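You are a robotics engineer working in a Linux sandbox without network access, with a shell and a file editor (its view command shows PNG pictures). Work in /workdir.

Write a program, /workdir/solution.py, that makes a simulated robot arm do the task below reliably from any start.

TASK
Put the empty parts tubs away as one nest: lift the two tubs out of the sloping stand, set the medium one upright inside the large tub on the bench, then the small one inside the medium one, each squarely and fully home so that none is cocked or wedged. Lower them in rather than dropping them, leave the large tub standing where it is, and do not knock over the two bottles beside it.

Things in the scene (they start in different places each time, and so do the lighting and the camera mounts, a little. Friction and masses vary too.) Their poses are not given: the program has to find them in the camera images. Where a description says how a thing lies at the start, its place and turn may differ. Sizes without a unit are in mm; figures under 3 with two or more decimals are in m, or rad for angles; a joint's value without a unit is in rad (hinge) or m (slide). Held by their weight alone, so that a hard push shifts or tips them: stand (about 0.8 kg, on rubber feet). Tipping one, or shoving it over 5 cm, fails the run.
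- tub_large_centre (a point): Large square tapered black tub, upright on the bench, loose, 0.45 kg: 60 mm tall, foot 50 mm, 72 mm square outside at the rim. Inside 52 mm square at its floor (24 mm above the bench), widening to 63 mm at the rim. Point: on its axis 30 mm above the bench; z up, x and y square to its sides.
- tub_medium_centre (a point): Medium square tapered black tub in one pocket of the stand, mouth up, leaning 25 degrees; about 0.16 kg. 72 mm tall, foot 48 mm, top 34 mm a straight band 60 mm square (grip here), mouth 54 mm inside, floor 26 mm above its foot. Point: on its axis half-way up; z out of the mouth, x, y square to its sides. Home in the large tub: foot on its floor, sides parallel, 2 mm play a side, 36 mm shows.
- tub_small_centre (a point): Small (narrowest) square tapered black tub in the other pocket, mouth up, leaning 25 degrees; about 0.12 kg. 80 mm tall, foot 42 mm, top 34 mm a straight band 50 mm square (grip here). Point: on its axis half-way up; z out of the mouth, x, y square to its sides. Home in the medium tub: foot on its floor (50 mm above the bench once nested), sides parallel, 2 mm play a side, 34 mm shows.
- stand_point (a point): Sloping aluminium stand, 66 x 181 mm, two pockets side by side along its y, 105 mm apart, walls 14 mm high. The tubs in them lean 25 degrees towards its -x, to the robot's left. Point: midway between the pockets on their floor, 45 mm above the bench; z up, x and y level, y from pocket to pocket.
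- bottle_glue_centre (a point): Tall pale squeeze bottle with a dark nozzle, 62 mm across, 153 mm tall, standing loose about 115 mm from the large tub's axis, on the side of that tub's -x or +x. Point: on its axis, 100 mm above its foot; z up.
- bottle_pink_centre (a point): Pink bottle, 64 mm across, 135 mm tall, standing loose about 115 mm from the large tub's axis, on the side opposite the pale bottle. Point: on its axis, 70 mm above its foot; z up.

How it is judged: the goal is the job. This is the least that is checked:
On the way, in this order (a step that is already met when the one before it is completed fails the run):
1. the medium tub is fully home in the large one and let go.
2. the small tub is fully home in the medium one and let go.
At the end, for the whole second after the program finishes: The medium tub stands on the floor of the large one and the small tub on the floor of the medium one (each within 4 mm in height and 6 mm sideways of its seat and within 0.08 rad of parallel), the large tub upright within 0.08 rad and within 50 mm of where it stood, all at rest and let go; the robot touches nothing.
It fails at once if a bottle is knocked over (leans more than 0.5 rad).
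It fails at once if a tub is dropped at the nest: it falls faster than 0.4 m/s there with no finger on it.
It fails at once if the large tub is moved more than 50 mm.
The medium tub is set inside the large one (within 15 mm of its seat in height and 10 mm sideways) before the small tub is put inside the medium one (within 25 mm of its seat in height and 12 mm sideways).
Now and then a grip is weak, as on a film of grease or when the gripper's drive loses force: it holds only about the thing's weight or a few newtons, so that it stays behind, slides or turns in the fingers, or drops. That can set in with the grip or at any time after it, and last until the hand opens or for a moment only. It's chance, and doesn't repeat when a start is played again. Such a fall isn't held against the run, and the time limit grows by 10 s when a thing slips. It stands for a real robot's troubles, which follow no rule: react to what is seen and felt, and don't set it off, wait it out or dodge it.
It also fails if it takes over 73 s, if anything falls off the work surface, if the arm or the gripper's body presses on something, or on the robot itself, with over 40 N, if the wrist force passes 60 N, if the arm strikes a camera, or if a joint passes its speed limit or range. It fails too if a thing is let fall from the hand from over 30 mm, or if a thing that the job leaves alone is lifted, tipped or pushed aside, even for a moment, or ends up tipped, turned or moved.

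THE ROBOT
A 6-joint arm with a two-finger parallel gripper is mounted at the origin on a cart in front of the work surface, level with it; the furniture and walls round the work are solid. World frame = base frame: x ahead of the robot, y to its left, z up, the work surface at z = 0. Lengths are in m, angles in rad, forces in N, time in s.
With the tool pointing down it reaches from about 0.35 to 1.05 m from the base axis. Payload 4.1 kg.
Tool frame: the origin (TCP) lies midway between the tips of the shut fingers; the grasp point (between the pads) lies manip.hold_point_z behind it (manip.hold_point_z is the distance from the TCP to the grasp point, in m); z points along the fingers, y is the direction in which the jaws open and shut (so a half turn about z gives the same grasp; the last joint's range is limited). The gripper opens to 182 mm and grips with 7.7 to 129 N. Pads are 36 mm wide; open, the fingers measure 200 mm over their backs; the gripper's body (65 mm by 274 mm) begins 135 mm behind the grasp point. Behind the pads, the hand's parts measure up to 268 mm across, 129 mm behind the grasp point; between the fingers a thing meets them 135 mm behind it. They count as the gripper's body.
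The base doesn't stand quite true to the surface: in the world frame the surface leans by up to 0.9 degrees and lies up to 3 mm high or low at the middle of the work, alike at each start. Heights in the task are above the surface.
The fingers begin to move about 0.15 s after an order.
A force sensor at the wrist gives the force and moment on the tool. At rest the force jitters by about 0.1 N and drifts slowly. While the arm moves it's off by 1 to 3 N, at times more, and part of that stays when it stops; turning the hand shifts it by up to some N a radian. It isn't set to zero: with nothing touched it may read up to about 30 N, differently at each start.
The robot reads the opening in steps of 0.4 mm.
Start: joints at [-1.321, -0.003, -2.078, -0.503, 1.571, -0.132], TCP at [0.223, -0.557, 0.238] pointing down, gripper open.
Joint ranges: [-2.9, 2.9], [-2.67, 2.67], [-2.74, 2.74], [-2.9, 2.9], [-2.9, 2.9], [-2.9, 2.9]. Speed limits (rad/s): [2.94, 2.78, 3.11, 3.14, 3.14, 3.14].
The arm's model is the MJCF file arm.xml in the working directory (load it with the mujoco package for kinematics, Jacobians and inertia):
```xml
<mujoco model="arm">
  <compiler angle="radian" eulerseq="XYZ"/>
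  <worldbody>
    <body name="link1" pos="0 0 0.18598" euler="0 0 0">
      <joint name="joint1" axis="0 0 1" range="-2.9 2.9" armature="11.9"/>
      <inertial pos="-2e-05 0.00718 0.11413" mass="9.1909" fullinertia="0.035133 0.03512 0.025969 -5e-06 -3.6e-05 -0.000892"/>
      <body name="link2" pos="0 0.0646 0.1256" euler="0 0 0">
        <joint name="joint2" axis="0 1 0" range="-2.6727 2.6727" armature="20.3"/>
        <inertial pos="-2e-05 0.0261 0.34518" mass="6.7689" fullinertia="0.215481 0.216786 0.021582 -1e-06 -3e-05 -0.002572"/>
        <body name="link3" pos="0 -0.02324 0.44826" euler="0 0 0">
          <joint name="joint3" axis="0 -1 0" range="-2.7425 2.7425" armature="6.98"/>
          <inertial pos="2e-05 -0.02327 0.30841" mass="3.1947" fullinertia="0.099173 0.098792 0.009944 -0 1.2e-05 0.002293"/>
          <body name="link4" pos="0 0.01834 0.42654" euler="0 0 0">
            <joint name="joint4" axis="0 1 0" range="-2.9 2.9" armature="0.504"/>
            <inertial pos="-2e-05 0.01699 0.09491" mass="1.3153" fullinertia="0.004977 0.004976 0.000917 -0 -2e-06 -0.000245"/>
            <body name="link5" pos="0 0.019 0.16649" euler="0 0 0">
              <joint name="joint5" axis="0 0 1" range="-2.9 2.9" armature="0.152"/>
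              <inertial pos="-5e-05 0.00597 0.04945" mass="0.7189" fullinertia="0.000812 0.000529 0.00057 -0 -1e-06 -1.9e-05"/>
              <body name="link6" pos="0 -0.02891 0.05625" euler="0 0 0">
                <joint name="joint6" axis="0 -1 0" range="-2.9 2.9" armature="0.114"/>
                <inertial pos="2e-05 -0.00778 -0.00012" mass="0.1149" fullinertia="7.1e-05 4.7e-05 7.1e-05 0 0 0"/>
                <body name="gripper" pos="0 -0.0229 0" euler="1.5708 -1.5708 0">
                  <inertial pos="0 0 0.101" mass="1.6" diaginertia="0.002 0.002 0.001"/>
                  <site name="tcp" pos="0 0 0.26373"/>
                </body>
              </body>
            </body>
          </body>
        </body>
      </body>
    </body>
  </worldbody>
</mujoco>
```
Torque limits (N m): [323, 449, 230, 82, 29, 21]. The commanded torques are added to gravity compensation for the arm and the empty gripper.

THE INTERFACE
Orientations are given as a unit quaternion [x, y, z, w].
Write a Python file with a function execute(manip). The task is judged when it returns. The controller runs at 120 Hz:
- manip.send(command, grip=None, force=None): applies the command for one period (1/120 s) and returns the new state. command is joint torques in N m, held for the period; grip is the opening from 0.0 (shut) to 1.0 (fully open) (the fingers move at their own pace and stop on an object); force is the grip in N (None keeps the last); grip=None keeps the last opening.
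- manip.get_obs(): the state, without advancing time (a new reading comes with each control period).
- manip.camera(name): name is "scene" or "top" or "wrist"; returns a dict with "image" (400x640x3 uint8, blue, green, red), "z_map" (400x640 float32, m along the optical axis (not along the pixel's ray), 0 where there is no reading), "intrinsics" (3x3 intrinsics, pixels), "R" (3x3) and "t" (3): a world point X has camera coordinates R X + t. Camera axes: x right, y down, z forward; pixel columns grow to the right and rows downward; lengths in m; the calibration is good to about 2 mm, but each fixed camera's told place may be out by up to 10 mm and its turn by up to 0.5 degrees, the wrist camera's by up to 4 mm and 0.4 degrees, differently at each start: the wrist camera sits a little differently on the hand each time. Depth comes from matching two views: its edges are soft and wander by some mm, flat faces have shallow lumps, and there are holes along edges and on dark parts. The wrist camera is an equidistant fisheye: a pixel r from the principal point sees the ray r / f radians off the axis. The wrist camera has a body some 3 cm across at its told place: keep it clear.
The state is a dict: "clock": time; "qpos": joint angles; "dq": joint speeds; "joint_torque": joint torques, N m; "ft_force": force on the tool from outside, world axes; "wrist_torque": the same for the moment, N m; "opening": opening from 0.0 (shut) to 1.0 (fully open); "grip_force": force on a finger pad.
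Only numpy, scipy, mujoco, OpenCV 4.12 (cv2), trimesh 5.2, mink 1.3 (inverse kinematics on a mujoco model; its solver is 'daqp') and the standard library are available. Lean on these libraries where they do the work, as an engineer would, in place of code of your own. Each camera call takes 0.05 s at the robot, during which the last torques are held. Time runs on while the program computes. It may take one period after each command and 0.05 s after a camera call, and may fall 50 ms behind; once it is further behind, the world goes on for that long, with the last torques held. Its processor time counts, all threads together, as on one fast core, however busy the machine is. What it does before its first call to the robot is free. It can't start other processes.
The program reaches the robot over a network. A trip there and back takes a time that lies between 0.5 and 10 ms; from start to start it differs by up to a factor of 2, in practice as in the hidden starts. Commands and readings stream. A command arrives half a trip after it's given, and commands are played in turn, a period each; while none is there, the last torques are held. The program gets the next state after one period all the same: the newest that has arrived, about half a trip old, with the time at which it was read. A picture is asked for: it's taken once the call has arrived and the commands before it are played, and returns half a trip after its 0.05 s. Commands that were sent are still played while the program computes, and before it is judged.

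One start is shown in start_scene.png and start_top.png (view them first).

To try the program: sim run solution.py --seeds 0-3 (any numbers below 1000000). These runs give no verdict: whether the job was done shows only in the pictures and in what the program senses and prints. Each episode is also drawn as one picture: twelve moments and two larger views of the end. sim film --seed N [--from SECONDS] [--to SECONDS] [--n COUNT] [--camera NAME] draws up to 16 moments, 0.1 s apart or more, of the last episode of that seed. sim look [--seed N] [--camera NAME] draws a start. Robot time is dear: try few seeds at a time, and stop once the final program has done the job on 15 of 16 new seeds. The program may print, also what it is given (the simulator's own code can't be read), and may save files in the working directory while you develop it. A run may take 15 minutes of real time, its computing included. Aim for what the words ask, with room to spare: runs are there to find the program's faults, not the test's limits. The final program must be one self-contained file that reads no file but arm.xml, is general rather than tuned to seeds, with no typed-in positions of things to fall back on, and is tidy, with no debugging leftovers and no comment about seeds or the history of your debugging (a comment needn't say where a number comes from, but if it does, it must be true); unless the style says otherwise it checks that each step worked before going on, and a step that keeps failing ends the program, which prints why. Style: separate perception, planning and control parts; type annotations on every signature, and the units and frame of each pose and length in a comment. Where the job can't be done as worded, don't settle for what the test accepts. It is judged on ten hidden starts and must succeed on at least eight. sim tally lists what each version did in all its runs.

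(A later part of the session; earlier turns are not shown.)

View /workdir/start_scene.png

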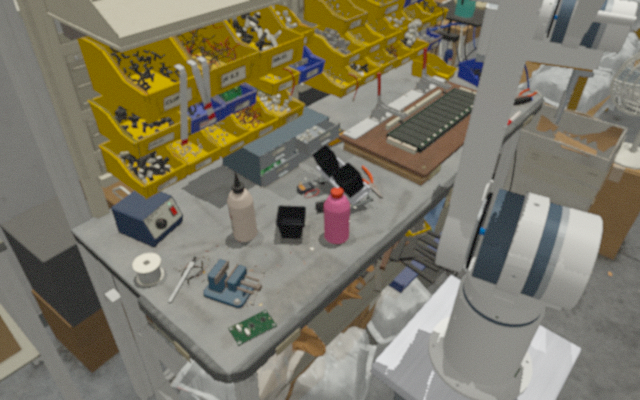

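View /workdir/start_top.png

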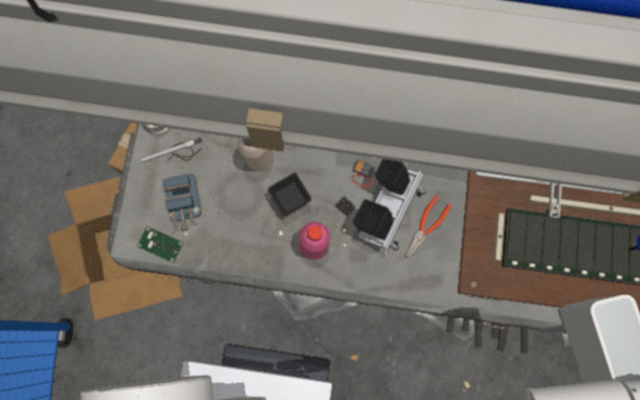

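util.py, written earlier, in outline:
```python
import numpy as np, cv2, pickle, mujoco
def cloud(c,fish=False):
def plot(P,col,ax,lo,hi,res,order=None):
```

```bash
cd /workdir; cat > solution.py <<'E'
"""Nest the medium and the small parts tub in the large one.

Parts: geometry, perception, planning, control, and the task that ties them together.

Lengths are in m, angles in rad, forces in N and times in s.  A pose is a 4x4 matrix that maps
the thing's own frame into the frame named beside it.  The frames:
  world  the robot's base: x ahead, y left, z up
  tool   origin at the TCP, z along the fingers, y along the jaws' travel
  tub    origin in the middle of the foot, z out of the mouth, x and y square to the sides
"""
from __future__ import annotations

import itertools
from dataclasses import dataclass, field
from functools import cached_property
from typing import Any, Callable, Iterable, Sequence

import cv2
import mink
import mujoco
import numpy as np
from scipy import ndimage
from scipy.interpolate import CubicSpline
from scipy.spatial.transform import Rotation

Array = np.ndarray
Pose = np.ndarray


class StepFailed(Exception):
    """A step did not have its intended result; the message says why."""


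# ======================================================================================
# Geometry
# ======================================================================================

def make_pose(position: Sequence[float] = (0, 0, 0), turn: Sequence[float] = (0, 0, 0)) -> Pose:
    """Pose from a position (m) and a rotation vector (rad), both in the parent frame."""
    pose = np.eye(4)
    pose[:3, :3] = cv2.Rodrigues(np.asarray(turn, float))[0]
    pose[:3, 3] = position
    return pose


def shifted(pose: Pose, offset: Sequence[float]) -> Pose:
    """The pose moved by offset (m, parent frame)."""
    return make_pose(offset) @ pose


def to_parent(pose: Pose, points: Array) -> Array:
    """Points (m) from the pose's own frame into its parent frame."""
    return points @ pose[:3, :3].T + pose[:3, 3]


def to_local(pose: Pose, points: Array) -> Array:
    """Points (m) from the pose's parent frame into its own frame."""
    return (points - pose[:3, 3]) @ pose[:3, :3]


def unit(vectors: Array) -> Array:
    return vectors / np.maximum(np.linalg.norm(vectors, axis=-1, keepdims=True), 1e-12)


def turn_between(a: Pose, b: Pose) -> Array:
    """Rotation vector (rad, a's own frame) that takes a to b."""
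    return Rotation.from_matrix(a[:3, :3].T @ b[:3, :3]).as_rotvec()


def quarter_turns(pose: Pose) -> list[Pose]:
    """The four poses (same parent frame) in which a square tub looks alike."""
    return [pose @ make_pose(turn=(0, 0, k * np.pi / 2)) for k in range(4)]


def nearest_turn(pose: Pose, reference: Pose) -> Pose:
    """The quarter turn of pose that is closest to reference (both in one frame)."""
    return max(quarter_turns(pose), key=lambda option: option[:3, 0] @ reference[:3, 0])


def frame_along(axis: Array, side: Array) -> Pose:
    """Pose at the origin with z along axis and x as near to side as may be (parent frame)."""
    pose = np.eye(4)
    pose[:3, 2] = unit(axis)
    pose[:3, 1] = unit(np.cross(axis, side))
    pose[:3, 0] = np.cross(pose[:3, 1], pose[:3, 2])
    return pose


@dataclass(frozen=True)
class Tub:
    """Shape of a square tapered tub; all in m, widths across the flats, heights above the foot."""
    name: str
    height: float
    foot: float
    top: float
    band: float          # height of the straight part below the rim
    mouth: float
    floor_width: float
    floor: float

    @cached_property
    def section(self) -> Array:
        """Corners (half width, height) of half the cross-section, from foot round to floor."""
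        return np.array([(0, 0), (self.foot / 2, 0), (self.top / 2, self.height - self.band),
                         (self.top / 2, self.height), (self.mouth / 2, self.height),
                         (self.floor_width / 2, self.floor), (0, self.floor)])

    @cached_property
    def hull(self) -> Array:
        """Vertices (m, tub frame) of the outer shape, with its rounded corners."""
        radius = 0.004
        return np.array([(sx * (half - radius + radius * np.cos(a)),
                          sy * (half - radius + radius * np.sin(a)), z)
                         for half, z in self.section[1:4] for sx in (-1, 1) for sy in (-1, 1)
                         for a in (0, np.pi / 4, np.pi / 2)])

    @cached_property
    def shell(self) -> Array:
        """Points (m, tub frame) spread over the outer walls."""
        rings = []
        for z in np.linspace(0, self.height, 9):
            half = np.interp(z, self.section[1:4, 1], self.section[1:4, 0])
            rings += [(half, y, z) for y in np.linspace(-half, half, 8)]
        return np.vstack([to_parent(turn, np.array(rings)) for turn in quarter_turns(np.eye(4))])

    @property
    def centre(self) -> Array:
        """Middle of the tub (m, tub frame)."""
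        return np.array([0, 0, self.height / 2])

    def surface_gap(self, points: Array, eye: Array) -> tuple[Array, Array, Array]:
        """Distance, signed height (m) and normal of the nearest face that is turned to the eye.

        Points, eye and the normals are in the tub frame.
        """
        rows = np.arange(len(points))
        axis = np.argmax(np.abs(points[:, :2]), axis=1)
        sign = np.where(points[rows, axis] < 0, -1.0, 1.0)
        start, span = self.section[:-1], np.diff(self.section, axis=0)
        outward = unit(span[:, ::-1] * (1, -1))
        offset = np.c_[sign * points[rows, axis], points[:, 2]][:, None] - start
        along = np.clip((offset * span).sum(2) / (span * span).sum(1), 0, 1)
        distance = np.linalg.norm(offset - along[..., None] * span, axis=2)
        eye_offset = np.c_[sign * eye[axis], np.full(len(points), eye[2])][:, None] - start
        distance[(eye_offset * outward).sum(2) < 0] = 1.0
        face = distance.argmin(1)
        normals = np.zeros_like(points)
        normals[rows, axis] = sign * outward[face, 0]
        normals[:, 2] = outward[face, 1]
        return distance[rows, face], (offset[rows, face] * outward[face]).sum(1), normals

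    def encloses(self, points: Array, margin: float) -> Array:
        """Which points (m, tub frame) lie within margin (m) of the outer shape or inside it."""
        half = np.interp(points[:, 2], self.section[1:4, 1], self.section[1:4, 0])
        return ((np.abs(points[:, :2]).max(1) < half + margin)
                & (np.abs(points[:, 2] - self.height / 2) < self.height / 2 + margin))


LARGE = Tub("large", 0.060, 0.050, 0.072, 0.006, 0.063, 0.052, 0.024)
MEDIUM = Tub("medium", 0.072, 0.048, 0.060, 0.034, 0.054, 0.046, 0.026)
SMALL = Tub("small", 0.080, 0.042, 0.050, 0.034, 0.044, 0.038, 0.026)
TUBS = (LARGE, MEDIUM, SMALL)
# Height (m, large tub's frame) of each tub's foot when it is home.
SEAT_HEIGHT = {MEDIUM: LARGE.floor, SMALL: LARGE.floor + MEDIUM.floor}


@dataclass(frozen=True)
class Box:
    """A part of the hand, or what it holds."""
    pose: Pose           # tool frame
    half: Array          # half sizes, m
    margin: float        # least gap (m) it must keep from obstacles


FULL_OPENING = 0.182     # m
PAD_HALF_WIDTH = 0.018   # m, along tool x
FINGER_THICKNESS = 0.009  # m


def hand_boxes(gap: float, finger_margin: float = 0.008) -> list[Box]:
    """Two fingers (gap m apart), then the gripper's body, the camera and the wrist."""
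    side = (gap + FINGER_THICKNESS) / 2
    finger = (PAD_HALF_WIDTH, FINGER_THICKNESS / 2, 0.070)
    parts = [((0, -side, -0.070), finger, finger_margin),        # centre, half sizes, margin
             ((0, side, -0.070), finger, finger_margin),
             ((0, 0, -0.195), (0.033, 0.137, 0.055), 0.012),
             ((0.065, -0.005, -0.245), (0.038, 0.022, 0.022), 0.015),
             ((0, 0, -0.310), (0.060, 0.060, 0.060), 0.015)]
    return [Box(make_pose(centre), np.array(half), margin) for centre, half, margin in parts]


def load_box(tub: Tub, in_hand: Pose) -> Box:
    """Box round a tub whose pose in the tool frame is in_hand."""
    return Box(in_hand @ make_pose(tub.centre), np.array([tub.top, tub.top, tub.height]) / 2, 0.008)


# ======================================================================================
# Perception
# ======================================================================================

class View:
    """One picture with its depth; camera_pose and points are in the world frame (m)."""

    def __init__(self, shot: dict[str, Any], fisheye: bool, shift: Array) -> None:
        """shift (m, world) corrects the camera's told place."""
        self.focal = np.diag(shot["intrinsics"])[:2]
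        self.principal = shot["intrinsics"][:2, 2]
        self.camera_pose = np.eye(4)
        self.camera_pose[:3, :3] = shot["R"].T
        self.camera_pose[:3, 3] = self.eye = shift - shot["R"].T @ shot["t"]
        self.grey = cv2.cvtColor(shot["image"], cv2.COLOR_BGR2GRAY).astype(np.float32)
        self.value = cv2.blur(cv2.max(cv2.max(*cv2.split(shot["image"])[:2]),
                                      cv2.extractChannel(shot["image"], 2)), (3, 3))
        self.depth = shot["z_map"]
        self.valid = self.depth > 0
        rows, columns = self.depth.shape
        x, y = np.meshgrid((np.arange(columns) - self.principal[0]) / self.focal[0],
                           (np.arange(rows) - self.principal[1]) / self.focal[1])
        stretch = 1.0
        if fisheye:
            angle = np.maximum(np.hypot(x, y), 1e-9)
            stretch = np.tan(angle) / angle
        local = np.stack([x * stretch * self.depth, y * stretch * self.depth, self.depth], axis=-1)
        self.points = to_parent(self.camera_pose, local.reshape(-1, 3)).reshape(local.shape)

    def solid(self) -> Array:
        """Mask of the depth readings that are not smeared across an edge."""
        kernel = np.ones((3, 3), np.uint8)
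        spread = cv2.dilate(self.depth, kernel) - cv2.erode(np.where(self.valid, self.depth, 9), kernel)
        return self.valid & (spread < 0.035 * self.depth)


class WristView(View):
    """A picture from the fisheye on the hand; tool is the hand's pose (world), gap the opening (m)."""

    def __init__(self, shot: dict[str, Any], tool: Pose, gap: float, side_error: float) -> None:
        """side_error (m, along tool y) is how far the told camera place is out."""
        super().__init__(shot, True, -side_error * tool[:3, 1])
        self.tool, self.gap = tool, gap

    def project(self, points: Array) -> Array:
        """Pixels (column, row) at which points (m, world) are seen."""
        local = to_local(self.camera_pose, points)
        radius = np.maximum(np.hypot(local[..., 0], local[..., 1]), 1e-9)
        scale = np.arctan2(radius, local[..., 2]) / radius
        return local[..., :2] * scale[..., None] * self.focal + self.principal

    def in_frame(self, points: Array) -> Array:
        """Which points (m, world) fall inside the picture."""
        pixels = self.project(points)
        return ((pixels > 4) & (pixels < np.array(self.depth.shape[::-1]) - 5)).all(-1)

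    def behind_hand(self, points: Array, margin: float) -> Array:
        """Which lines of sight to points (m, world) pass within margin (m) of fingers or body."""
        eye = to_local(self.tool, self.eye)
        rays = to_local(self.tool, points) - eye + 1e-12
        hit = np.zeros(len(points), bool)
        for box in hand_boxes(self.gap)[:3]:
            low = (box.pose[:3, 3] - box.half - margin - eye) / rays
            high = (box.pose[:3, 3] + box.half + margin - eye) / rays
            hit |= np.minimum(low, high).max(1) < np.maximum(low, high).min(1)
        return hit

    def outline(self, tub: Tub, pose: Pose) -> tuple[Array, Array, Array]:
        """Starts, ends (m) and outward normals of the edges of a tub's silhouette; all world."""
        corners = to_parent(pose, tub.hull)
        local = to_local(self.camera_pose, corners)
        order = cv2.convexHull((1e3 * local[:, :2] / local[:, 2:]).astype(np.float32), returnPoints=False)
        start, end = corners[order.ravel()], corners[np.roll(order.ravel(), -1)]
        normals = unit(np.cross(start - self.eye, end - self.eye))
        inward = normals @ (corners.mean(0) - self.eye) > 0
        return start, end, np.where(inward[:, None], -normals, normals)

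    def beyond_outline(self, tub: Tub, pose: Pose, points: Array) -> Array:
        """How far (m) points (m, world) appear outside the silhouette of a tub at pose (world)."""
        return ((points - self.eye) @ self.outline(tub, pose)[2].T).max(1)


def camera_side_error(view: WristView) -> float:
    """Offset (m, along tool y) of the pads as seen from where they are: evenly about the TCP."""
    local = to_local(view.tool, view.points[view.valid & (view.depth < 0.3)])
    pads = local[(np.abs(local[:, 0]) < 0.012) & (local[:, 2] > -0.06) & (local[:, 2] < -0.015), 1]
    faces = [pads[np.abs(pads - side * view.gap / 2) < 0.012] for side in (-1, 1)]
    if min(map(len, faces)) < 30:
        raise StepFailed("the wrist camera does not show the fingers")
    return float(np.mean([np.median(face) for face in faces]))


@dataclass(frozen=True)
class Bench:
    """The work surface: pose (world) has z along its normal; brightness is in grey levels."""
    pose: Pose
    brightness: float

    def height(self, points: Array) -> Array:
        """Height (m) of points (m, world) above the surface."""
        return (points - self.pose[:3, 3]) @ self.pose[:3, 2]


def find_bench(view: WristView) -> Bench:
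    """Fit the surface that lies near z = 0 below the camera."""
    near = (view.valid & (np.abs(view.points[..., 2]) < 0.012)
            & (np.linalg.norm(view.points[..., :2] - view.eye[:2], axis=-1) < 0.3))
    points, values = view.points[near][::7], view.value[near][::7]
    if len(points) < 500:
        raise StepFailed("the bench is not in view")
    design = np.c_[points[:, :2], np.ones(len(points))]
    keep = np.ones(len(points), bool)
    for tolerance in (0.006, 0.003, 0.002, 0.002):
        plane = np.linalg.lstsq(design[keep], points[keep, 2], rcond=None)[0]
        keep = np.abs(design @ plane - points[:, 2]) < tolerance
    pose = frame_along(np.array([-plane[0], -plane[1], 1]), np.array([1.0, 0, 0]))
    return Bench(shifted(pose, (0, 0, plane[2])), float(np.percentile(values[keep], 60)))


@dataclass(frozen=True)
class Fit:
    """A tub's pose (world) and the share of the picture's evidence that agrees with it."""
    pose: Pose
    score: float


# How far a fit may stray from its guess: x, y, z (m), then turns about them (rad); tub frame.
FREE = np.array([0.05, 0.05, 0.05, 1.0, 1.0, 1.0])
UPRIGHT = np.array([0.05, 0.05, 0.05, 1e-4, 1e-4, 1.0])
BETWEEN_PADS = np.array([0.05, 1e-4, 0.05, 5e-4, 1.0, 5e-4])
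GOOD_FIT = 0.6


class TubFinder:
    """Fits the tubs' shapes to the depth of dark pixels and to dark-to-light edges."""

    def __init__(self, view: WristView, bench: Bench) -> None:
        self.view, self.bench = view, bench
        self.edge_level = 0.45 * bench.brightness
        dark = view.points[view.valid & (view.value < 0.52 * bench.brightness)]
        height = bench.height(dark)
        dark = dark[(height > 0.010) & (height < 0.35)]
        self.dark = dark[~view.behind_hand(dark, 0.003)]             # m, world

    def refine(self, tub: Tub, guess: Pose, others: dict[Tub, Pose], freedom: Array = FREE) -> Fit:
        """Best pose near guess, given where the other tubs are (all poses world)."""
        near = np.linalg.norm(self.dark - to_parent(guess, tub.centre), axis=1) < 0.08
        points = self.dark[near][::1 + near.sum() // 900]
        own = self._gap(tub, guess, points)
        for other, pose in others.items():
            own[self._gap(other, pose, points) < np.minimum(own, 0.006)] = np.inf
        points = points[np.isfinite(own)]
        pose = guess
        for scale in (0.006, 0.004, 0.003):
            pose = self._step(pose, guess, freedom, [self._depth_terms(tub, pose, points, scale)])
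        for reach in (0.007, 0.006, 0.005, 0.004, 0.003, 0.003, 0.003):
            terms = [self._depth_terms(tub, pose, points, 0.002), self._edge_terms(tub, pose, others, reach)]
            pose = self._step(pose, guess, freedom, terms)
        return Fit(pose, self.score(tub, pose, others))

    def search(self, tub: Tub, others: dict[Tub, Pose]) -> Fit:
        """Best pose (world) of the tub, lying any way up, among the dark things not yet known."""
        best = Fit(np.eye(4), 0.0)
        for points in self._blobs(others):
            rough = []
            for guess in self._guesses(tub, points):
                pose = guess
                for scale in (0.012, 0.008, 0.005, 0.004, 0.003):
                    pose = self._step(pose, guess, FREE, [self._depth_terms(tub, pose, points, scale)])
                rough.append((np.minimum(self._gap(tub, pose, points), 0.006).mean(), pose))
            for misfit, pose in sorted(rough, key=lambda entry: entry[0])[:3]:
                if misfit < 0.0035:
                    best = max(best, self.refine(tub, pose, others), key=lambda fit: fit.score)
        return best

    def score(self, tub: Tub, pose: Pose, others: dict[Tub, Pose]) -> float:
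        """Share of the depth pixels and outline that agree with the tub being at pose (world)."""
        view = self.view
        pixels = view.project(to_parent(pose, tub.hull))
        (left, top), (right, bottom) = np.maximum([pixels.min(0), pixels.max(0)], 0).astype(int)
        window = np.s_[top:bottom:2, left:right:2]
        points, values = view.points[window][view.valid[window]], view.value[window][view.valid[window]]
        judged = (view.beyond_outline(tub, pose, points) < -0.002) & ~view.behind_hand(points, 0.004)
        agrees = (self._gap(tub, pose, points) < 0.003) & (values < 0.55 * self.bench.brightness)
        for other, other_pose in others.items():
            middles = to_parent(other_pose, other.centre), to_parent(pose, tub.centre)
            if np.linalg.norm(middles[0] - view.eye) < np.linalg.norm(middles[1] - view.eye):
                judged &= view.beyond_outline(other, other_pose, points) > 0.003
        if judged.sum() < 25:
            return 0.0
        _, _, offsets, weights = self._edge_terms(tub, pose, others, 0.003)
        on_edge = (weights > 0) & (np.abs(offsets) < 0.0012)
        depth_votes = 80
        return float((depth_votes * agrees[judged].mean() + on_edge.sum()) / (depth_votes + len(on_edge)))

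    def _gap(self, tub: Tub, pose: Pose, points: Array) -> Array:
        """Distance (m) of points (m, world) from the visible faces of a tub at pose (world)."""
        return tub.surface_gap(to_local(pose, points), to_local(pose, self.view.eye))[0]

    def _depth_terms(self, tub: Tub, pose: Pose, points: Array, scale: float) -> tuple[Array, ...]:
        """Places (m), normals (tub frame), offsets (m) and weights that pull faces onto points."""
        local = to_local(pose, points)
        distance, offsets, normals = tub.surface_gap(local, to_local(pose, self.view.eye))
        return local, normals, offsets, 1 / (0.002 ** 2 * (1 + (distance / scale) ** 2) ** 2)

    def _edge_terms(self, tub: Tub, pose: Pose, others: dict[Tub, Pose], reach: float) -> tuple[Array, ...]:
        """As _depth_terms, but pulling the outline onto image edges up to reach (m) away."""
        view = self.view
        start, end, normals = view.outline(tub, pose)
        counts = (np.linalg.norm(end - start, axis=1) / 0.002).astype(int)
        counts[counts < 3] = 0
        edge = np.repeat(np.arange(len(counts)), counts)
        share = np.concatenate([(np.arange(n) + 0.5) / max(n, 1) for n in counts])
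        places, normals = start[edge] + share[:, None] * (end - start)[edge], normals[edge]
        seen = view.in_frame(places) & ~view.behind_hand(places, 0.004)
        for other, other_pose in others.items():
            seen &= view.beyond_outline(other, other_pose, places) > 0.002
        places, normals = places[seen], normals[seen]
        if not len(places):
            return places, normals, np.zeros(0), np.zeros(0)
        pitch, span = 0.0003, 4                                      # m per sample; samples a side
        count = round(reach / pitch) + span
        steps = pitch * np.arange(-count, count + 1)
        pixels = view.project(places[:, None] + steps[:, None] * normals[:, None]).astype(np.float32)
        profile = cv2.remap(view.grey, pixels, None, cv2.INTER_LINEAR, borderMode=cv2.BORDER_REPLICATE)
        inner, outer = profile[:, :-2 * span], profile[:, 2 * span:]
        rise = np.where((inner < self.edge_level) & (outer > 0.9 * self.edge_level), outer - inner, 0)
        rows, peak = np.arange(len(places)), rise.argmax(1)
        slopes = np.maximum(np.diff(profile, axis=1), 0)
        window = np.clip(peak[:, None] + np.arange(-1, 2 * span + 1), 0, slopes.shape[1] - 1)
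        slopes = slopes[rows[:, None], window] ** 2 + 1e-9
        offsets = (slopes * (steps[window] + pitch / 2)).sum(1) / slopes.sum(1)
        found = rise[rows, peak] > 0.12 * self.bench.brightness
        weights = found / (0.0005 ** 2 * (1 + (offsets / (0.4 * reach)) ** 2) ** 2)
        return to_local(pose, places), normals @ pose[:3, :3], offsets, weights

    @staticmethod
    def _step(pose: Pose, guess: Pose, freedom: Array, terms: list[tuple[Array, ...]]) -> Pose:
        """One Gauss-Newton step on pose (world), tied to guess as loosely as freedom says."""
        strayed = np.r_[to_local(guess, pose[:3, 3]), turn_between(guess, pose)]
        matrix, pull = np.diag(freedom ** -2.0), -strayed / freedom ** 2
        for places, normals, offsets, weights in terms:
            jacobian = np.c_[normals, np.cross(places, normals)]
            matrix += (jacobian.T * weights) @ jacobian
            pull += (jacobian.T * weights) @ offsets
        change = np.linalg.solve(matrix + np.diag([1e4] * 3 + [30] * 3), pull)
        return pose @ make_pose(change[:3], change[3:])

    def _blobs(self, others: dict[Tub, Pose]) -> list[Array]:
        """Clusters of dark points (m, world) of about a tub's size, the known tubs left out."""
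        cell = 0.004
        points = self.dark[(self.bench.height(self.dark) < 0.19)
                           & (np.linalg.norm(self.dark[:, :2] - self.view.eye[:2], axis=1) < 0.45)]
        for other, pose in others.items():
            points = points[~(other.encloses(to_local(pose, points), 0.006)
                              & (self._gap(other, pose, points) < 0.006))]
        if not len(points):
            return []
        cells = tuple(((points[:, :2] - points[:, :2].min(0)) / cell).astype(int).T)
        grid = np.zeros((cells[0].max() + 1, cells[1].max() + 1))
        np.add.at(grid, cells, 1)
        labels = ndimage.label(grid >= 2, np.ones((3, 3)))[0]
        areas = np.bincount(labels.ravel()) * cell ** 2
        blobs = [points[labels[cells] == k] for k in range(1, len(areas)) if 0.0012 < areas[k] < 0.014]
        return [blob[::1 + len(blob) // 300] for blob in blobs]

    def _guesses(self, tub: Tub, points: Array) -> Iterable[Pose]:
        """Poses (world) squared up with the blob's largest flat face, and with the bench."""
        trios = points[np.random.default_rng(0).integers(len(points), size=(200, 3))]
        normals = unit(np.cross(trios[:, 1] - trios[:, 0], trios[:, 2] - trios[:, 0]))
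        support = (np.abs(points @ normals.T - (trios[:, 0] * normals).sum(1)) < 0.002).sum(0)
        flat = normals[np.argmax(support * normals.any(1))]
        for normal in (flat, self.bench.pose[:3, 2]):
            frame = frame_along(normal, np.eye(3)[np.argmin(np.abs(normal))])
            angle = cv2.minAreaRect((1e3 * to_local(frame, points)[:, :2]).astype(np.float32))[2]
            frame = frame @ make_pose(turn=(0, 0, np.radians(angle)))
            middle = np.percentile(to_local(frame, points), (3, 97), axis=0).mean(0)
            for k, sign in itertools.product(range(3), (1, -1)):
                pose = frame_along(sign * frame[:3, k], frame[:3, k - 1])
                yield shifted(pose, to_parent(frame, middle)) @ make_pose(-tub.centre)


def without(poses: dict[Tub, Pose], tub: Tub) -> dict[Tub, Pose]:
    return {other: pose for other, pose in poses.items() if other is not tub}


def locate_tubs(finder: TubFinder, last_seen: dict[Tub, Pose]) -> dict[Tub, Pose]:
    """Poses (world) of the tubs in view: where they were last seen, or else wherever they lie."""
    found = {}
    for tub, guess in last_seen.items():
        fit = finder.refine(tub, guess, without(last_seen, tub), UPRIGHT if tub is LARGE else FREE)
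        if fit.score > GOOD_FIT:
            found[tub] = fit.pose
    for tub in TUBS:
        if tub not in found:
            fit = finder.search(tub, found)
            if fit.score > GOOD_FIT and tub is LARGE:
                upright = frame_along(finder.bench.pose[:3, 2], fit.pose[:3, 0])
                fit = finder.refine(tub, shifted(upright, fit.pose[:3, 3]), found, UPRIGHT)
            if fit.score > GOOD_FIT:
                found[tub] = fit.pose
    return found


def locate_in_hand(finder: TubFinder, tub: Tub, expected: Pose, others: dict[Tub, Pose]) -> Pose:
    """Pose (tool frame) of the held tub, which may have slid or swung from expected (tool frame)."""
    tool = finder.view.tool
    best = finder.refine(tub, tool @ expected, others, BETWEEN_PADS)
    if best.score < 0.8:
        for swing, slide in itertools.product((0, -0.25, 0.25, -0.5, 0.5), (0, 0.012)):
            moved = make_pose((0, 0, slide - 0.012), (0, swing, 0)) @ shifted(expected, (0, 0, 0.012))
            best = max(best, finder.refine(tub, tool @ moved, others, BETWEEN_PADS), key=lambda fit: fit.score)
    if best.score < GOOD_FIT:
        raise StepFailed(f"the {tub.name} tub is not seen between the fingers")
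    return np.linalg.inv(tool) @ best.pose


def find_obstacles(view: WristView, room: Array, bench: Bench, tubs: dict[Tub, Pose]) -> Array:
    """Points (m, world) on all that stands on or round the bench, the tubs left out.

    room holds a fixed camera's points (m, world), which fill in what the wrist camera misses.
    """
    cell = 0.005
    points = view.points[view.solid()]
    points = points[bench.height(points) > 0.006]
    points = points[~view.behind_hand(points, 0.006) & (np.linalg.norm(points - view.eye, axis=1) > 0.15)]
    for tub, pose in tubs.items():
        points = points[~tub.encloses(to_local(pose, points), 0.008)]
    room = room[(bench.height(room) > 0.03) & ~view.in_frame(room)]
    points = np.vstack([points, room])
    points = points[(points[:, 0] > 0.28) & (points[:, 0] < 0.85) & (np.abs(points[:, 1]) < 0.55)]
    cells = np.floor(points / cell).astype(int) + 200
    first = np.unique(cells @ (1, 1000, 1000000), return_index=True)[1]
    return points[first]


def seat_error(tub: Tub, pose: Pose, nest: Pose) -> tuple[float, float, float]:
    """Height (m), sideways distance (m) and turn (rad) of a tub from home; poses in one frame."""
    seat = nearest_turn(nest @ make_pose((0, 0, SEAT_HEIGHT[tub])), pose)
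    x, y, z = to_local(seat, to_parent(pose, tub.centre)) - tub.centre
    return float(z), float(np.hypot(x, y)), float(np.linalg.norm(turn_between(seat, pose)))


def is_home(tub: Tub, pose: Pose, nest: Pose) -> bool:
    height, sideways, turn = seat_error(tub, pose, nest)
    return abs(height) < 0.003 and sideways < 0.005 and turn < 0.07


# ======================================================================================
# Planning
# ======================================================================================

class Kinematics:
    """The arm's model; joint angles in rad, tool poses in the world frame."""

    def __init__(self) -> None:
        self.model = mujoco.MjModel.from_xml_path("arm.xml")
        self.model.opt.gravity[:] = 0                    # the robot compensates gravity itself
        self.data = mujoco.MjData(self.model)
        self.configuration = mink.Configuration(self.model)
        self.task = mink.FrameTask("tcp", "site", position_cost=1.0, orientation_cost=0.3, lm_damping=0.3)
        self.limit = self.model.jnt_range[:, 1] - 0.05

    def tool_pose(self, joints: Array) -> Pose:
        self.data.qpos[:] = joints
        mujoco.mj_kinematics(self.model, self.data)
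        pose = np.eye(4)
        pose[:3, :3], pose[:3, 3] = self.data.site_xmat[0].reshape(3, 3), self.data.site_xpos[0]
        return pose

    def solve(self, tool: Pose, start: Array | None = None) -> Array | None:
        """Joint angles for a tool pose, near start or else elbow up; None if out of reach."""
        if start is None:
            heading = np.arctan2(tool[1, 3], tool[0, 3])
            yaw = np.arctan2(tool[1, 0] + tool[0, 1], tool[0, 0] - tool[1, 1])
            roll = (heading - yaw + np.pi) % (2 * np.pi) - np.pi
            start = np.array([heading, -0.1, -2.3, -0.6, np.pi / 2, roll])
        self.configuration.update(start)
        self.task.set_target(mink.SE3.from_matrix(tool))
        for _ in range(25):
            if np.linalg.norm(self.task.compute_error(self.configuration)) < 2e-5:
                joints = self.configuration.q
                return joints if (np.abs(joints) < self.limit).all() else None
            step = mink.solve_ik(self.configuration, [self.task], 1.0, "daqp", damping=1e-9, limits=[])
            self.configuration.integrate_inplace(step, 1.0)
        return None

    def line(self, start: Array, goal: Pose) -> Array:
        """Joint angles (one row a point) that take the tool straight from start to goal."""
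        first = self.tool_pose(start)
        travel, turn = goal[:3, 3] - first[:3, 3], turn_between(first, goal)
        path = [start]
        for share in np.linspace(0, 1, 3 + int(np.linalg.norm(travel) / 0.025))[1:]:
            path.append(self.solve(shifted(first, share * travel) @ make_pose(turn=share * turn), path[-1]))
            if path[-1] is None:
                raise StepFailed("a straight move leaves the arm's reach")
        return np.array(path)

    def dynamics(self, joints: Array, speeds: Array, accelerations: Array) -> Array:
        """Torques (N m) that give the accelerations, without gravity and friction."""
        self.data.qpos[:], self.data.qvel[:], self.data.qacc[:] = joints, speeds, accelerations
        self.model.opt.disableflags = mujoco.mjtDisableBit.mjDSBL_CONSTRAINT.value
        mujoco.mj_inverse(self.model, self.data)
        return self.data.qfrc_inverse.copy()


GRIP_DEPTH = 0.026       # m from the rim down to the lowest corner of the pads
JAW_PLAY = 0.012         # m between each open pad and the tub
STAND_OFF = 0.060        # m back along the fingers from a grasp, clear of the rim
LIFT = 0.035             # m, enough to take a tub out of its pocket
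HOVER = 0.066            # m above the seat, where a tub is lined up with the nest
AMPLE_ROOM = 2.5         # clearance, in margins, beyond which more is of no use


def grip_pose(tub: Tub, lean: float) -> Pose:
    """The tub's pose (tool frame) when the fingers lean from its axis by lean (rad) about tool y."""
    depth = GRIP_DEPTH - PAD_HALF_WIDTH * abs(np.sin(lean))
    return make_pose(turn=(0, np.pi + lean, 0)) @ make_pose((0, 0, depth - tub.height))


def lift_direction(pose: Pose) -> Array:
    """Direction (world) in which a tub at pose (world) comes free: along its axis, unless it lies."""
    return pose[:3, 2] if pose[2, 2] > 0.8 else np.array([0, 0, 1.0])


def backed_off(tool: Pose) -> Pose:
    """The tool pose (world) drawn back along the fingers until they clear the tub."""
    return tool @ make_pose((0, 0, -STAND_OFF))


@dataclass
class Scene:
    """What is known of the workplace; points (m) and poses in the world frame."""
    bench: Bench
    obstacles: Array
    tubs: dict[Tub, Pose] = field(default_factory=dict)


class Planner:
    """Chooses grasps, placements and routes that keep clear of the scene."""

    def __init__(self, kinematics: Kinematics, scene: Scene, ignored: Tub | None = None) -> None:
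        """ignored is the tub that is being handled, and so is no obstacle."""
        self.kinematics, self.scene = kinematics, scene
        shells = [to_parent(pose, tub.shell) for tub, pose in scene.tubs.items() if tub is not ignored]
        self.points = np.vstack([scene.obstacles, *shells])

    def clearance(self, tools: Sequence[Pose], boxes: list[Box]) -> float:
        """Least gap between the boxes and the scene over the tool poses (world), in margins."""
        least = AMPLE_ROOM
        for box in boxes:
            poses = [tool @ box.pose for tool in tools]
            centres = np.array([pose[:3, 3] for pose in poses])
            reach = np.linalg.norm(box.half) + AMPLE_ROOM * box.margin
            near = self.points[((self.points > centres.min(0) - reach)
                                & (self.points < centres.max(0) + reach)).all(1)]
            for pose in poses:
                gap = self.scene.bench.height(pose[:3, 3]) - np.abs(pose[2, :3]) @ box.half
                if len(near):
                    outside = np.maximum(np.abs(to_local(pose, near)) - box.half, 0)
                    gap = min(gap, np.sqrt(np.einsum("ij,ij->i", outside, outside).min()))
                least = min(least, gap / box.margin)
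        return float(least)

    def grasp(self, tub: Tub, joints: Array) -> tuple[Pose, Pose]:
        """The tub's pose in the world, turned to suit the best grasp, and in the tool frame."""
        boxes = hand_boxes(tub.top + 2 * JAW_PLAY, 0.003)
        options = []
        for pose, lean in itertools.product(quarter_turns(self.scene.tubs[tub]),
                                            np.radians([0, -15, 15, -30, 30, -45, 45, -60, 60])):
            tool = pose @ np.linalg.inv(grip_pose(tub, lean))
            if tool[2, 2] < -0.55:
                swing = abs(pose[2, 0])                  # gravity's lever about the jaws' axis
                options.append((3 * abs(lean) + swing + 2 * (1 + tool[2, 2]), pose, lean, tool))
        best_cost, best = np.inf, None
        for cost, pose, lean, tool in sorted(options, key=lambda option: option[0]):
            if cost >= best_cost:
                break
            tools = [tool, backed_off(tool), shifted(tool, LIFT * lift_direction(pose))]
            room = self.clearance(tools, boxes)
            cost += 2 * (AMPLE_ROOM - room)
            reached = self._reach(tools) if room >= 1 and cost < best_cost else None
            if reached is None:
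                continue
            cost += 0.2 * np.abs(reached - joints).max()
            cost += min(price for price, _ in self._placements(tub, grip_pose(tub, lean), reached))
            if cost < best_cost:
                best_cost, best = cost, (pose, grip_pose(tub, lean))
        if best is None:
            raise StepFailed(f"there is no room to grasp the {tub.name} tub where it lies")
        return best

    def seat(self, tub: Tub, in_hand: Pose, joints: Array) -> Pose:
        """The tub's home pose (world), turned to suit the hand that holds it at in_hand (tool frame)."""
        cost, seat = min(self._placements(tub, in_hand, joints), key=lambda option: option[0])
        if not np.isfinite(cost):
            raise StepFailed(f"there is no room for the hand to set the {tub.name} tub in")
        return seat

    def route(self, start: Array, goal: Pose, boxes: list[Box]) -> list[Array]:
        """Joint paths from start to the tool pose goal (world): direct, or else raised just enough."""
        first, end = self.kinematics.tool_pose(start), self.kinematics.solve(goal)
        if end is None:
            raise StepFailed("the goal is out of the arm's reach")
        wanted = min(self.clearance([first, goal], boxes), 2.0) - 0.1
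        lowest, highest = sorted((first[2, 3], goal[2, 3]))
        best_room, best = min(wanted, 1.0), None
        for level in (lowest, *(highest + np.arange(0, 0.16, 0.025))):
            rise, fall = level - first[2, 3], level - goal[2, 3]
            try:
                up = [self.kinematics.line(start, shifted(first, (0, 0, rise)))] if rise > 0.002 else []
                down = [self.kinematics.line(end, shifted(goal, (0, 0, fall)))[::-1]] if fall > 0.002 else []
            except StepFailed:
                break
            across = np.linspace(up[0][-1] if up else start, down[0][0] if down else end, 24)
            paths = [*up, across, *down]
            room = self.clearance([self.kinematics.tool_pose(q) for q in np.vstack(paths)], boxes)
            if room >= wanted:
                return paths
            if room > best_room:
                best_room, best = room, paths
        if best is None:
            raise StepFailed("there is no clear route")
        return best

    def _reach(self, tools: Sequence[Pose]) -> Array | None:
        """Joint angles for the first tool pose (world) if the arm can go on to all the others."""
        joints = self.kinematics.solve(tools[0])
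        if joints is None or (np.abs(joints) > self.kinematics.limit - (0, 0, 0.02, 0.1, 0.1, 0.1)).any():
            return None
        return joints if all(self.kinematics.solve(tool, joints) is not None for tool in tools[1:]) else None

    def _placements(self, tub: Tub, in_hand: Pose, joints: Array) -> Iterable[tuple[float, Pose]]:
        """Cost and pose (world) of each way to seat the tub held at in_hand (tool frame)."""
        boxes = hand_boxes(tub.top + 2 * JAW_PLAY, 0.001)
        for seat in quarter_turns(self.scene.tubs[LARGE] @ make_pose((0, 0, SEAT_HEIGHT[tub]))):
            tool = seat @ np.linalg.inv(in_hand)
            tools = [tool, shifted(tool, (0, 0, HOVER)), backed_off(tool)]
            room = self.clearance(tools, boxes)
            reached = self._reach(tools) if room >= 1 else None
            if reached is None:
                yield np.inf, seat
            else:
                yield 2 * (AMPLE_ROOM - room) + 0.3 * np.abs(reached - joints).max(), seat


# ======================================================================================
# Control
# ======================================================================================

PERIOD = 1 / 120                                                     # s
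DRY_FRICTION = np.array([30.5, 23.2, 19.0, 5.8, 1.5, 1.19])          # N m
VISCOUS_FRICTION = np.array([34.0, 28.5, 15.2, 2.3, 0.6, 0.5])       # N m s / rad
TORQUE_LIMIT = np.array([323, 449, 230, 82, 29, 21]) * 0.8           # N m
BANDWIDTH = 22.0                                                     # rad / s
TOP_JOINT_SPEED = np.array([1.4, 1.4, 1.4, 1.6, 1.6, 2.0])           # rad / s
GRIP_FORCE = 45.0                                                    # N
FORCE_GUARD = 25.0                                                   # N of unexpected contact


@dataclass(frozen=True)
class Pace:
    """Peak speed (m/s) and acceleration (m/s^2) of the TCP."""
    speed: float
    acceleration: float


TRAVEL, CARRY, CLOSE_IN = Pace(0.6, 2.0), Pace(0.3, 0.8), Pace(0.12, 0.6)


class Robot:
    """Drives arm and gripper.  At rest it sends no torque, since the joints' friction holds it."""

    def __init__(self, manip: Any, kinematics: Kinematics) -> None:
        self.manip, self.kinematics = manip, kinematics
        self.state = manip.get_obs()
        self.integral = np.zeros(6)                      # rad s
        self.force = self.state["ft_force"].copy()       # N, world, smoothed
        self.held: Tub | None = None

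    @property
    def joints(self) -> Array:
        return self.state["qpos"].copy()

    @property
    def tool(self) -> Pose:
        """The tool's pose (world)."""
        return self.kinematics.tool_pose(self.joints)

    @property
    def gap(self) -> float:
        """Distance (m) between the pads."""
        return self.state["opening"] * FULL_OPENING

    def rest(self, duration: float) -> None:
        for _ in range(max(1, round(duration / PERIOD))):
            self._send(np.zeros(6))

    def picture(self, camera: str) -> dict[str, Any]:
        shot = self.manip.camera(camera)
        self.rest(PERIOD)
        return shot

    def set_gap(self, gap: float) -> None:
        """Start the fingers towards gap (m)."""
        self._send(np.zeros(6), grip=gap / FULL_OPENING, force=GRIP_FORCE)

    def release(self, gap: float) -> None:
        """Open to gap (m) and wait for it."""
        self.held = None
        self.set_gap(gap)
        if not self._wait(lambda: abs(self.gap - gap) < 0.003, 1.5):
            raise StepFailed("the fingers do not open")

    def grip(self, tub: Tub) -> None:
        """Close on the tub and check that the fingers stop at its width."""
        self.set_gap(0.0)
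        self._wait(lambda: self.gap < tub.top + 0.002, 1.0)
        self.rest(0.25)
        if abs(self.gap - tub.top) > 0.004:
            raise StepFailed(f"the fingers stopped {self.gap * 1e3:.0f} mm apart on the {tub.name} tub")
        self.held = tub

    def follow(self, paths: Iterable[Array], pace: Pace) -> None:
        """Run through joint paths (rad, one row a point), coming to rest after each."""
        for path in paths:
            places = np.array([self.kinematics.tool_pose(joints)[:3, 3] for joints in path])
            length = np.linalg.norm(np.diff(places, axis=0), axis=1).sum()
            turns = np.abs(np.diff(path, axis=0)).sum(0)
            duration = max(0.3, 1.875 * length / pace.speed, np.sqrt(5.78 * length / pace.acceleration),
                           1.875 * (turns / TOP_JOINT_SPEED).max(), np.sqrt(5.78 * turns.max() / 6.0))
            phase = np.linspace(0, 1, int(duration / PERIOD))
            if self._play(path, phase ** 3 * (10 - 15 * phase + 6 * phase ** 2), FORCE_GUARD):
                raise StepFailed("the hand ran into something")

    def move_straight(self, goal: Pose, pace: Pace) -> None:
        """Take the tool in a line to goal (world)."""
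        self.follow([self.kinematics.line(self.joints, goal)], pace)

    def feel_towards(self, goal: Pose, slow_from: float, force: float) -> bool:
        """Go straight to goal (world), creeping for the last slow_from (m); stop on meeting force (N).

        Returns whether it stopped on contact.
        """
        length = np.linalg.norm(goal[:3, 3] - self.tool[:3, 3])
        travelled, speed = [0.0], 0.0
        while travelled[-1] < length:
            left = length - travelled[-1]
            speed = min(speed + 0.4 * PERIOD, 0.05, 0.010 + 5 * max(left - slow_from, 0))
            travelled.append(travelled[-1] + speed * PERIOD)
        self.rest(0.05)
        path = self.kinematics.line(self.joints, goal)
        return self._play(path, np.minimum(np.array(travelled) / length, 1), force)

    def _play(self, path: Array, progress: Array, force_limit: float) -> bool:
        """Track path at progress (0..1, one a period); True if the force changed by force_limit (N)."""
        targets = CubicSpline(np.linspace(0, 1, len(path)), path)(np.r_[progress, [1.0] * 14])
        speeds = np.gradient(targets, PERIOD, axis=0)
        accelerations = ndimage.uniform_filter1d(np.gradient(speeds, PERIOD, axis=0), 5, axis=0)
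        self.rest(PERIOD)
        unloaded, self.integral = self.force.copy(), np.zeros(6)
        stopped = False
        for target, speed, acceleration in zip(targets, speeds, accelerations):
            self._servo(target, speed, acceleration)
            stopped = np.linalg.norm(self.force - unloaded) > force_limit
            if stopped or self._lost_load():
                self._brake()
                break
        self.rest(2 * PERIOD)
        if self._lost_load():
            raise StepFailed(f"the {self.held.name} tub slipped out of the fingers")
        return bool(stopped)

    def _lost_load(self) -> bool:
        return self.held is not None and self.gap < self.held.top - 0.008

    def _brake(self) -> None:
        """Bring the arm to rest within a short way."""
        target, speed = self.joints, self.state["dq"].copy()
        count = int(np.abs(speed).max() / (6.0 * PERIOD))
        self.integral = np.zeros(6)
        for k in range(count):
            now = speed * (1 - k / count)
            self._servo(target, now, -speed / (count * PERIOD))
            target = target + now * PERIOD

    def _servo(self, target: Array, speed: Array, acceleration: Array) -> None:
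        """One period of computed-torque tracking with friction feed-forward (rad, rad/s, rad/s^2)."""
        error = target - self.state["qpos"]
        self.integral = np.clip(self.integral + error * PERIOD, -0.002, 0.002)
        wanted = (acceleration + BANDWIDTH ** 2 * (error + 4 * self.integral)
                  + 1.6 * BANDWIDTH * (speed - self.state["dq"]))
        friction = 0.92 * DRY_FRICTION * np.tanh((speed + 10 * error) / 0.006) + VISCOUS_FRICTION * speed
        self._send(self.kinematics.dynamics(self.state["qpos"], speed, wanted) + friction)

    def _wait(self, condition: Callable[[], bool], timeout: float) -> bool:
        for _ in range(int(timeout / PERIOD)):
            if condition():
                return True
            self.rest(PERIOD)
        return False

    def _send(self, torque: Array, grip: float | None = None, force: float | None = None) -> None:
        self.state = self.manip.send(np.clip(torque, -TORQUE_LIMIT, TORQUE_LIMIT), grip, force)
        self.force += 0.4 * (self.state["ft_force"] - self.force)


# ======================================================================================
# Task
# ======================================================================================

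# Tool poses (world), fingers down, from which the wrist camera overlooks the bench within reach.
LOOKOUTS = [make_pose((0.43, y, 0.30), (np.pi, 0, 0)) for y in (-0.08, 0.10, -0.26)]
ATTEMPTS = 4
SEATING_FORCE = 6.0      # N
OVERTRAVEL = 0.004       # m past the expected seat


class Nesting:
    """The job, step by step; each step raises StepFailed unless it is seen or felt to have worked."""

    scene: Scene

    def __init__(self, manip: Any) -> None:
        self.kinematics = Kinematics()
        self.robot = Robot(manip, self.kinematics)
        self.side_error = 0.0                            # m, the wrist camera's, along tool y
        self.room = np.zeros((0, 3))                     # m, world: the furniture's points

    def run(self) -> None:
        self.get_bearings()
        for tub in (MEDIUM, SMALL):
            self.put_away(tub)

    def report(self, message: str) -> None:
        print(f"{self.robot.state['clock']:5.1f} s  {message}")

    def wrist_view(self) -> WristView:
        shot = self.robot.picture("wrist")
        return WristView(shot, self.robot.tool, self.robot.gap, self.side_error)

    def look(self) -> TubFinder:
        return TubFinder(self.wrist_view(), self.scene.bench)

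    def go_to(self, goal: Pose, boxes: list[Box], pace: Pace, ignored: Tub | None = None) -> None:
        """Take the tool round the obstacles to goal (world)."""
        self.robot.follow(Planner(self.kinematics, self.scene, ignored).route(self.robot.joints, goal, boxes), pace)

    def get_bearings(self) -> None:
        """Map the furniture, calibrate the wrist camera, and find the bench and the tubs."""
        overview = View(self.robot.picture("scene"), False, np.zeros(3))
        room = overview.points[overview.solid()]
        self.room = room[np.linalg.norm(room[:, :2] - self.robot.tool[:2, 3], axis=1) > 0.2]
        self.robot.follow([np.linspace(self.robot.joints, self.kinematics.solve(LOOKOUTS[0]), 10)], TRAVEL)
        self.side_error = camera_side_error(self.wrist_view())
        self.scene = Scene(find_bench(self.wrist_view()), self.room)
        self.survey()

    def survey(self) -> None:
        """Find all the tubs and the obstacles afresh, from as many lookouts as it takes."""
        found = {}
        for lookout in LOOKOUTS:
            if np.linalg.norm(lookout[:3, 3] - self.robot.tool[:3, 3]) > 0.01:
                self.go_to(lookout, hand_boxes(self.robot.gap), TRAVEL)
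            finder = self.look()
            found |= locate_tubs(finder, self.scene.tubs | found)
            self.scene.obstacles = find_obstacles(finder.view, self.room, self.scene.bench, found)
            if len(found) == len(TUBS):
                self.scene.tubs = found
                return
        missing = " and the ".join(tub.name for tub in TUBS if tub not in found)
        raise StepFailed(f"the {missing} tub cannot be found")

    def put_away(self, tub: Tub) -> None:
        """Nest one tub, starting over from wherever it has ended up if a step fails."""
        for _ in range(ATTEMPTS):
            try:
                in_hand = self.pick(tub)
                self.set_in(tub, self.carry(tub, in_hand))
                self.inspect(tub)
                return
            except StepFailed as failure:
                self.report(f"{failure}; looking again")
            self.withdraw(tub)
            self.survey()
            if is_home(tub, self.scene.tubs[tub], self.scene.tubs[LARGE]):
                self.report(f"the {tub.name} tub is home")
                return
        raise StepFailed(f"the {tub.name} tub is not home after {ATTEMPTS} attempts")

    def pick(self, tub: Tub) -> Pose:
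        """Grasp the tub and lift it free; returns its pose in the tool frame."""
        gap = tub.top + 2 * JAW_PLAY
        pose, in_hand = Planner(self.kinematics, self.scene, tub).grasp(tub, self.robot.joints)
        self.robot.set_gap(gap + 0.02)
        self.go_to(backed_off(pose @ np.linalg.inv(in_hand)), hand_boxes(gap + 0.02), TRAVEL)
        fit = self.look().refine(tub, pose, without(self.scene.tubs, tub))
        if fit.score < GOOD_FIT:
            raise StepFailed(f"the {tub.name} tub is not where it was")
        self.scene.tubs[tub] = fit.pose
        grasp = fit.pose @ np.linalg.inv(in_hand)
        self.robot.set_gap(gap)
        self.robot.move_straight(backed_off(grasp), CLOSE_IN)
        self.robot.move_straight(grasp, CLOSE_IN)
        self.robot.grip(tub)
        self.robot.move_straight(shifted(grasp, LIFT * lift_direction(fit.pose)), CLOSE_IN)
        return locate_in_hand(self.look(), tub, in_hand, without(self.scene.tubs, tub))

    def carry(self, tub: Tub, in_hand: Pose) -> Pose:
        """Bring the tub upright over the nest; in_hand and the result are its pose in the tool frame."""
        seat = Planner(self.kinematics, self.scene, tub).seat(tub, in_hand, self.robot.joints)
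        hover = seat @ make_pose((0, 0, HOVER)) @ np.linalg.inv(in_hand)
        self.go_to(hover, [*hand_boxes(tub.top), load_box(tub, in_hand)], CARRY, tub)
        return in_hand

    def line_up(self, tub: Tub, in_hand: Pose) -> tuple[Pose, Pose]:
        """Centre the held tub over the nest, seeing both in one picture so that camera errors cancel.

        Takes the tub's last pose in the tool frame; returns its new one, and its seat (world).
        """
        for _ in range(4):
            finder = self.look()
            in_hand = locate_in_hand(finder, tub, in_hand, without(self.scene.tubs, tub))
            self.scene.tubs[tub] = held = finder.view.tool @ in_hand
            self.update_nest(finder, tub)
            seat = nearest_turn(self.scene.tubs[LARGE] @ make_pose((0, 0, SEAT_HEIGHT[tub])), held)
            hover = seat @ make_pose((0, 0, HOVER))
            self.robot.move_straight(hover @ np.linalg.inv(in_hand), CLOSE_IN)
            if np.linalg.norm(hover[:3, 3] - held[:3, 3]) < 0.004 and np.linalg.norm(turn_between(hover, held)) < 0.04:
                return in_hand, seat
        raise StepFailed(f"the {tub.name} tub keeps moving in the fingers")

    def update_nest(self, finder: TubFinder, tub: Tub) -> None:
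        """Measure the large tub again; what is in it already, below tub, goes with it."""
        tubs = self.scene.tubs
        fit = finder.refine(LARGE, tubs[LARGE], without(tubs, LARGE), UPRIGHT)
        if fit.score < GOOD_FIT:
            raise StepFailed("the large tub is not where it was")
        if tub is SMALL:
            tubs[MEDIUM] = fit.pose @ np.linalg.inv(tubs[LARGE]) @ tubs[MEDIUM]
        tubs[LARGE] = fit.pose

    def set_in(self, tub: Tub, in_hand: Pose) -> None:
        """Lower the tub held at in_hand (tool frame) until it stands on the floor, and let go."""
        for _ in range(3):
            in_hand, seat = self.line_up(tub, in_hand)
            hover = self.robot.tool
            goal = seat @ make_pose((0, 0, -OVERTRAVEL)) @ np.linalg.inv(in_hand)
            felt = self.robot.feel_towards(goal, OVERTRAVEL + 0.003, SEATING_FORCE)
            in_hand = locate_in_hand(self.look(), tub, in_hand, without(self.scene.tubs, tub))
            self.scene.tubs[tub] = self.robot.tool @ in_hand
            height = seat_error(tub, self.scene.tubs[tub], self.scene.tubs[LARGE])[0]
            if height < (0.005 if felt else 0.003):
                self.robot.release(tub.top + 2 * JAW_PLAY)
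                self.robot.move_straight(backed_off(self.robot.tool), CARRY)
                return
            self.report(f"the {tub.name} tub stopped {height * 1e3:.0f} mm short of home; lifting it again")
            self.robot.move_straight(hover, CLOSE_IN)
        raise StepFailed(f"the {tub.name} tub does not go in")

    def inspect(self, tub: Tub) -> None:
        """Check by eye that the tub that was let go is home."""
        finder, tubs = self.look(), self.scene.tubs
        fit = finder.refine(tub, tubs[tub], without(tubs, tub))
        tubs[tub] = fit.pose
        self.update_nest(finder, tub)
        height, sideways, turn = seat_error(tub, tubs[tub], tubs[LARGE])
        offsets = f"{height * 1e3:+.1f} mm in height, {sideways * 1e3:.1f} mm sideways, {turn:.3f} rad"
        if fit.score < GOOD_FIT or not is_home(tub, tubs[tub], tubs[LARGE]):
            raise StepFailed(f"the {tub.name} tub is not home ({offsets})")
        self.report(f"the {tub.name} tub is home ({offsets})")

    def withdraw(self, tub: Tub) -> None:
        """After a failure, free the hand without letting anything fall, and draw it back."""
        robot = self.robot
        if robot.held is not None and robot.gap > tub.top - 0.008:
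            robot.feel_towards(shifted(robot.tool, (0, 0, -0.15)), 0.0, SEATING_FORCE)
        robot.held = None
        if robot.gap > tub.top - 0.008:
            robot.release(tub.top + 2 * JAW_PLAY)
        robot.move_straight(backed_off(robot.tool), CARRY)
        robot.set_gap(FULL_OPENING)


def execute(manip: Any) -> None:
    job = Nesting(manip)
    try:
        job.run()
    except StepFailed as failure:
        job.report(f"giving up: {failure}")
E
cat > t1.py <<'E'
from util import *
import solution as S, time
K=S.Kinematics()
def draw(f,poses,im):
    for t,p in poses.items():
        s,e,n=f.view.outline(t,p)
        px=f.view.project(s)*4+1.5
        cv2.polylines(im,[np.round(px).astype('i4')],1,(0,255,0))
        r=f.view.project(S.to_parent(p,np.array([[1,1,0],[1,-1,0],[-1,-1,0],[-1,1,0]])*t.mouth/2+[0,0,t.height]))*4+1.5
        cv2.polylines(im,[np.round(r).astype('i4')],1,(0,0,255))
def crop(f,c,t,p,poses=None,n=200):
    im=cv2.resize(np.clip(c['image']*1.8,0,255).astype('u1'),None,fx=4,fy=4);draw(f,poses or {t:p},im)
    u,v=(f.view.project(S.to_parent(p,t.centre))*4).astype(int)
    return cv2.getRectSubPix(im,(2*n,2*n),(int(u),int(v)))
if __name__=='__main__':
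  rows=[]
  for fn in('p0','p1'):
    d=pickle.load(open(f'data/{fn}.pkl','rb'));se=0;last={};ims=[]
    for i,(o,c) in enumerate(d['views']):
        T=K.tool_pose(o['qpos'])
        if i==0:
            se=S.camera_side_error(S.WristView(c,T,o['opening']*.182,0));b=S.find_bench(S.WristView(c,T,o['opening']*.182,se));print(se,b.brightness)
        t0=time.process_time();f=S.TubFinder(S.WristView(c,T,o['opening']*.182,se),b);t1=time.process_time()
        r=S.locate_tubs(f,{});print(i,'time',round(t1-t0,3),round(time.process_time()-t1,3))
        for t,p in r.items():
            loc=S.to_local(p,f.dark);k=(abs(loc[:,:2]).max(1)<.012)&(abs(loc[:,2]-.03)<.025)
            print('  ',t.name,p[:3,3],p[:3,2],'tilt %.1f yaw %.1f'%(np.degrees(np.arccos(min(1,p[:3,2]@b.pose[:3,2]))),np.degrees(np.arctan2(p[1,0],p[0,0]))%90),'score %.2f'%f.score(t,p,S.without(r,t)),'h %.4f floor %.4f'%(b.height(p[:3,3]),np.median(loc[k,2])))
            if i in(1,2): ims.append(crop(f,c,t,p,n=160))
    rows.append(np.hstack((ims+[ims[0]*0]*6)[:6]))
  cv2.imwrite('a.png',np.vstack(rows))
E
OMP_NUM_THREADS=1 OPENBLAS_NUM_THREADS=1 python t1.py
```

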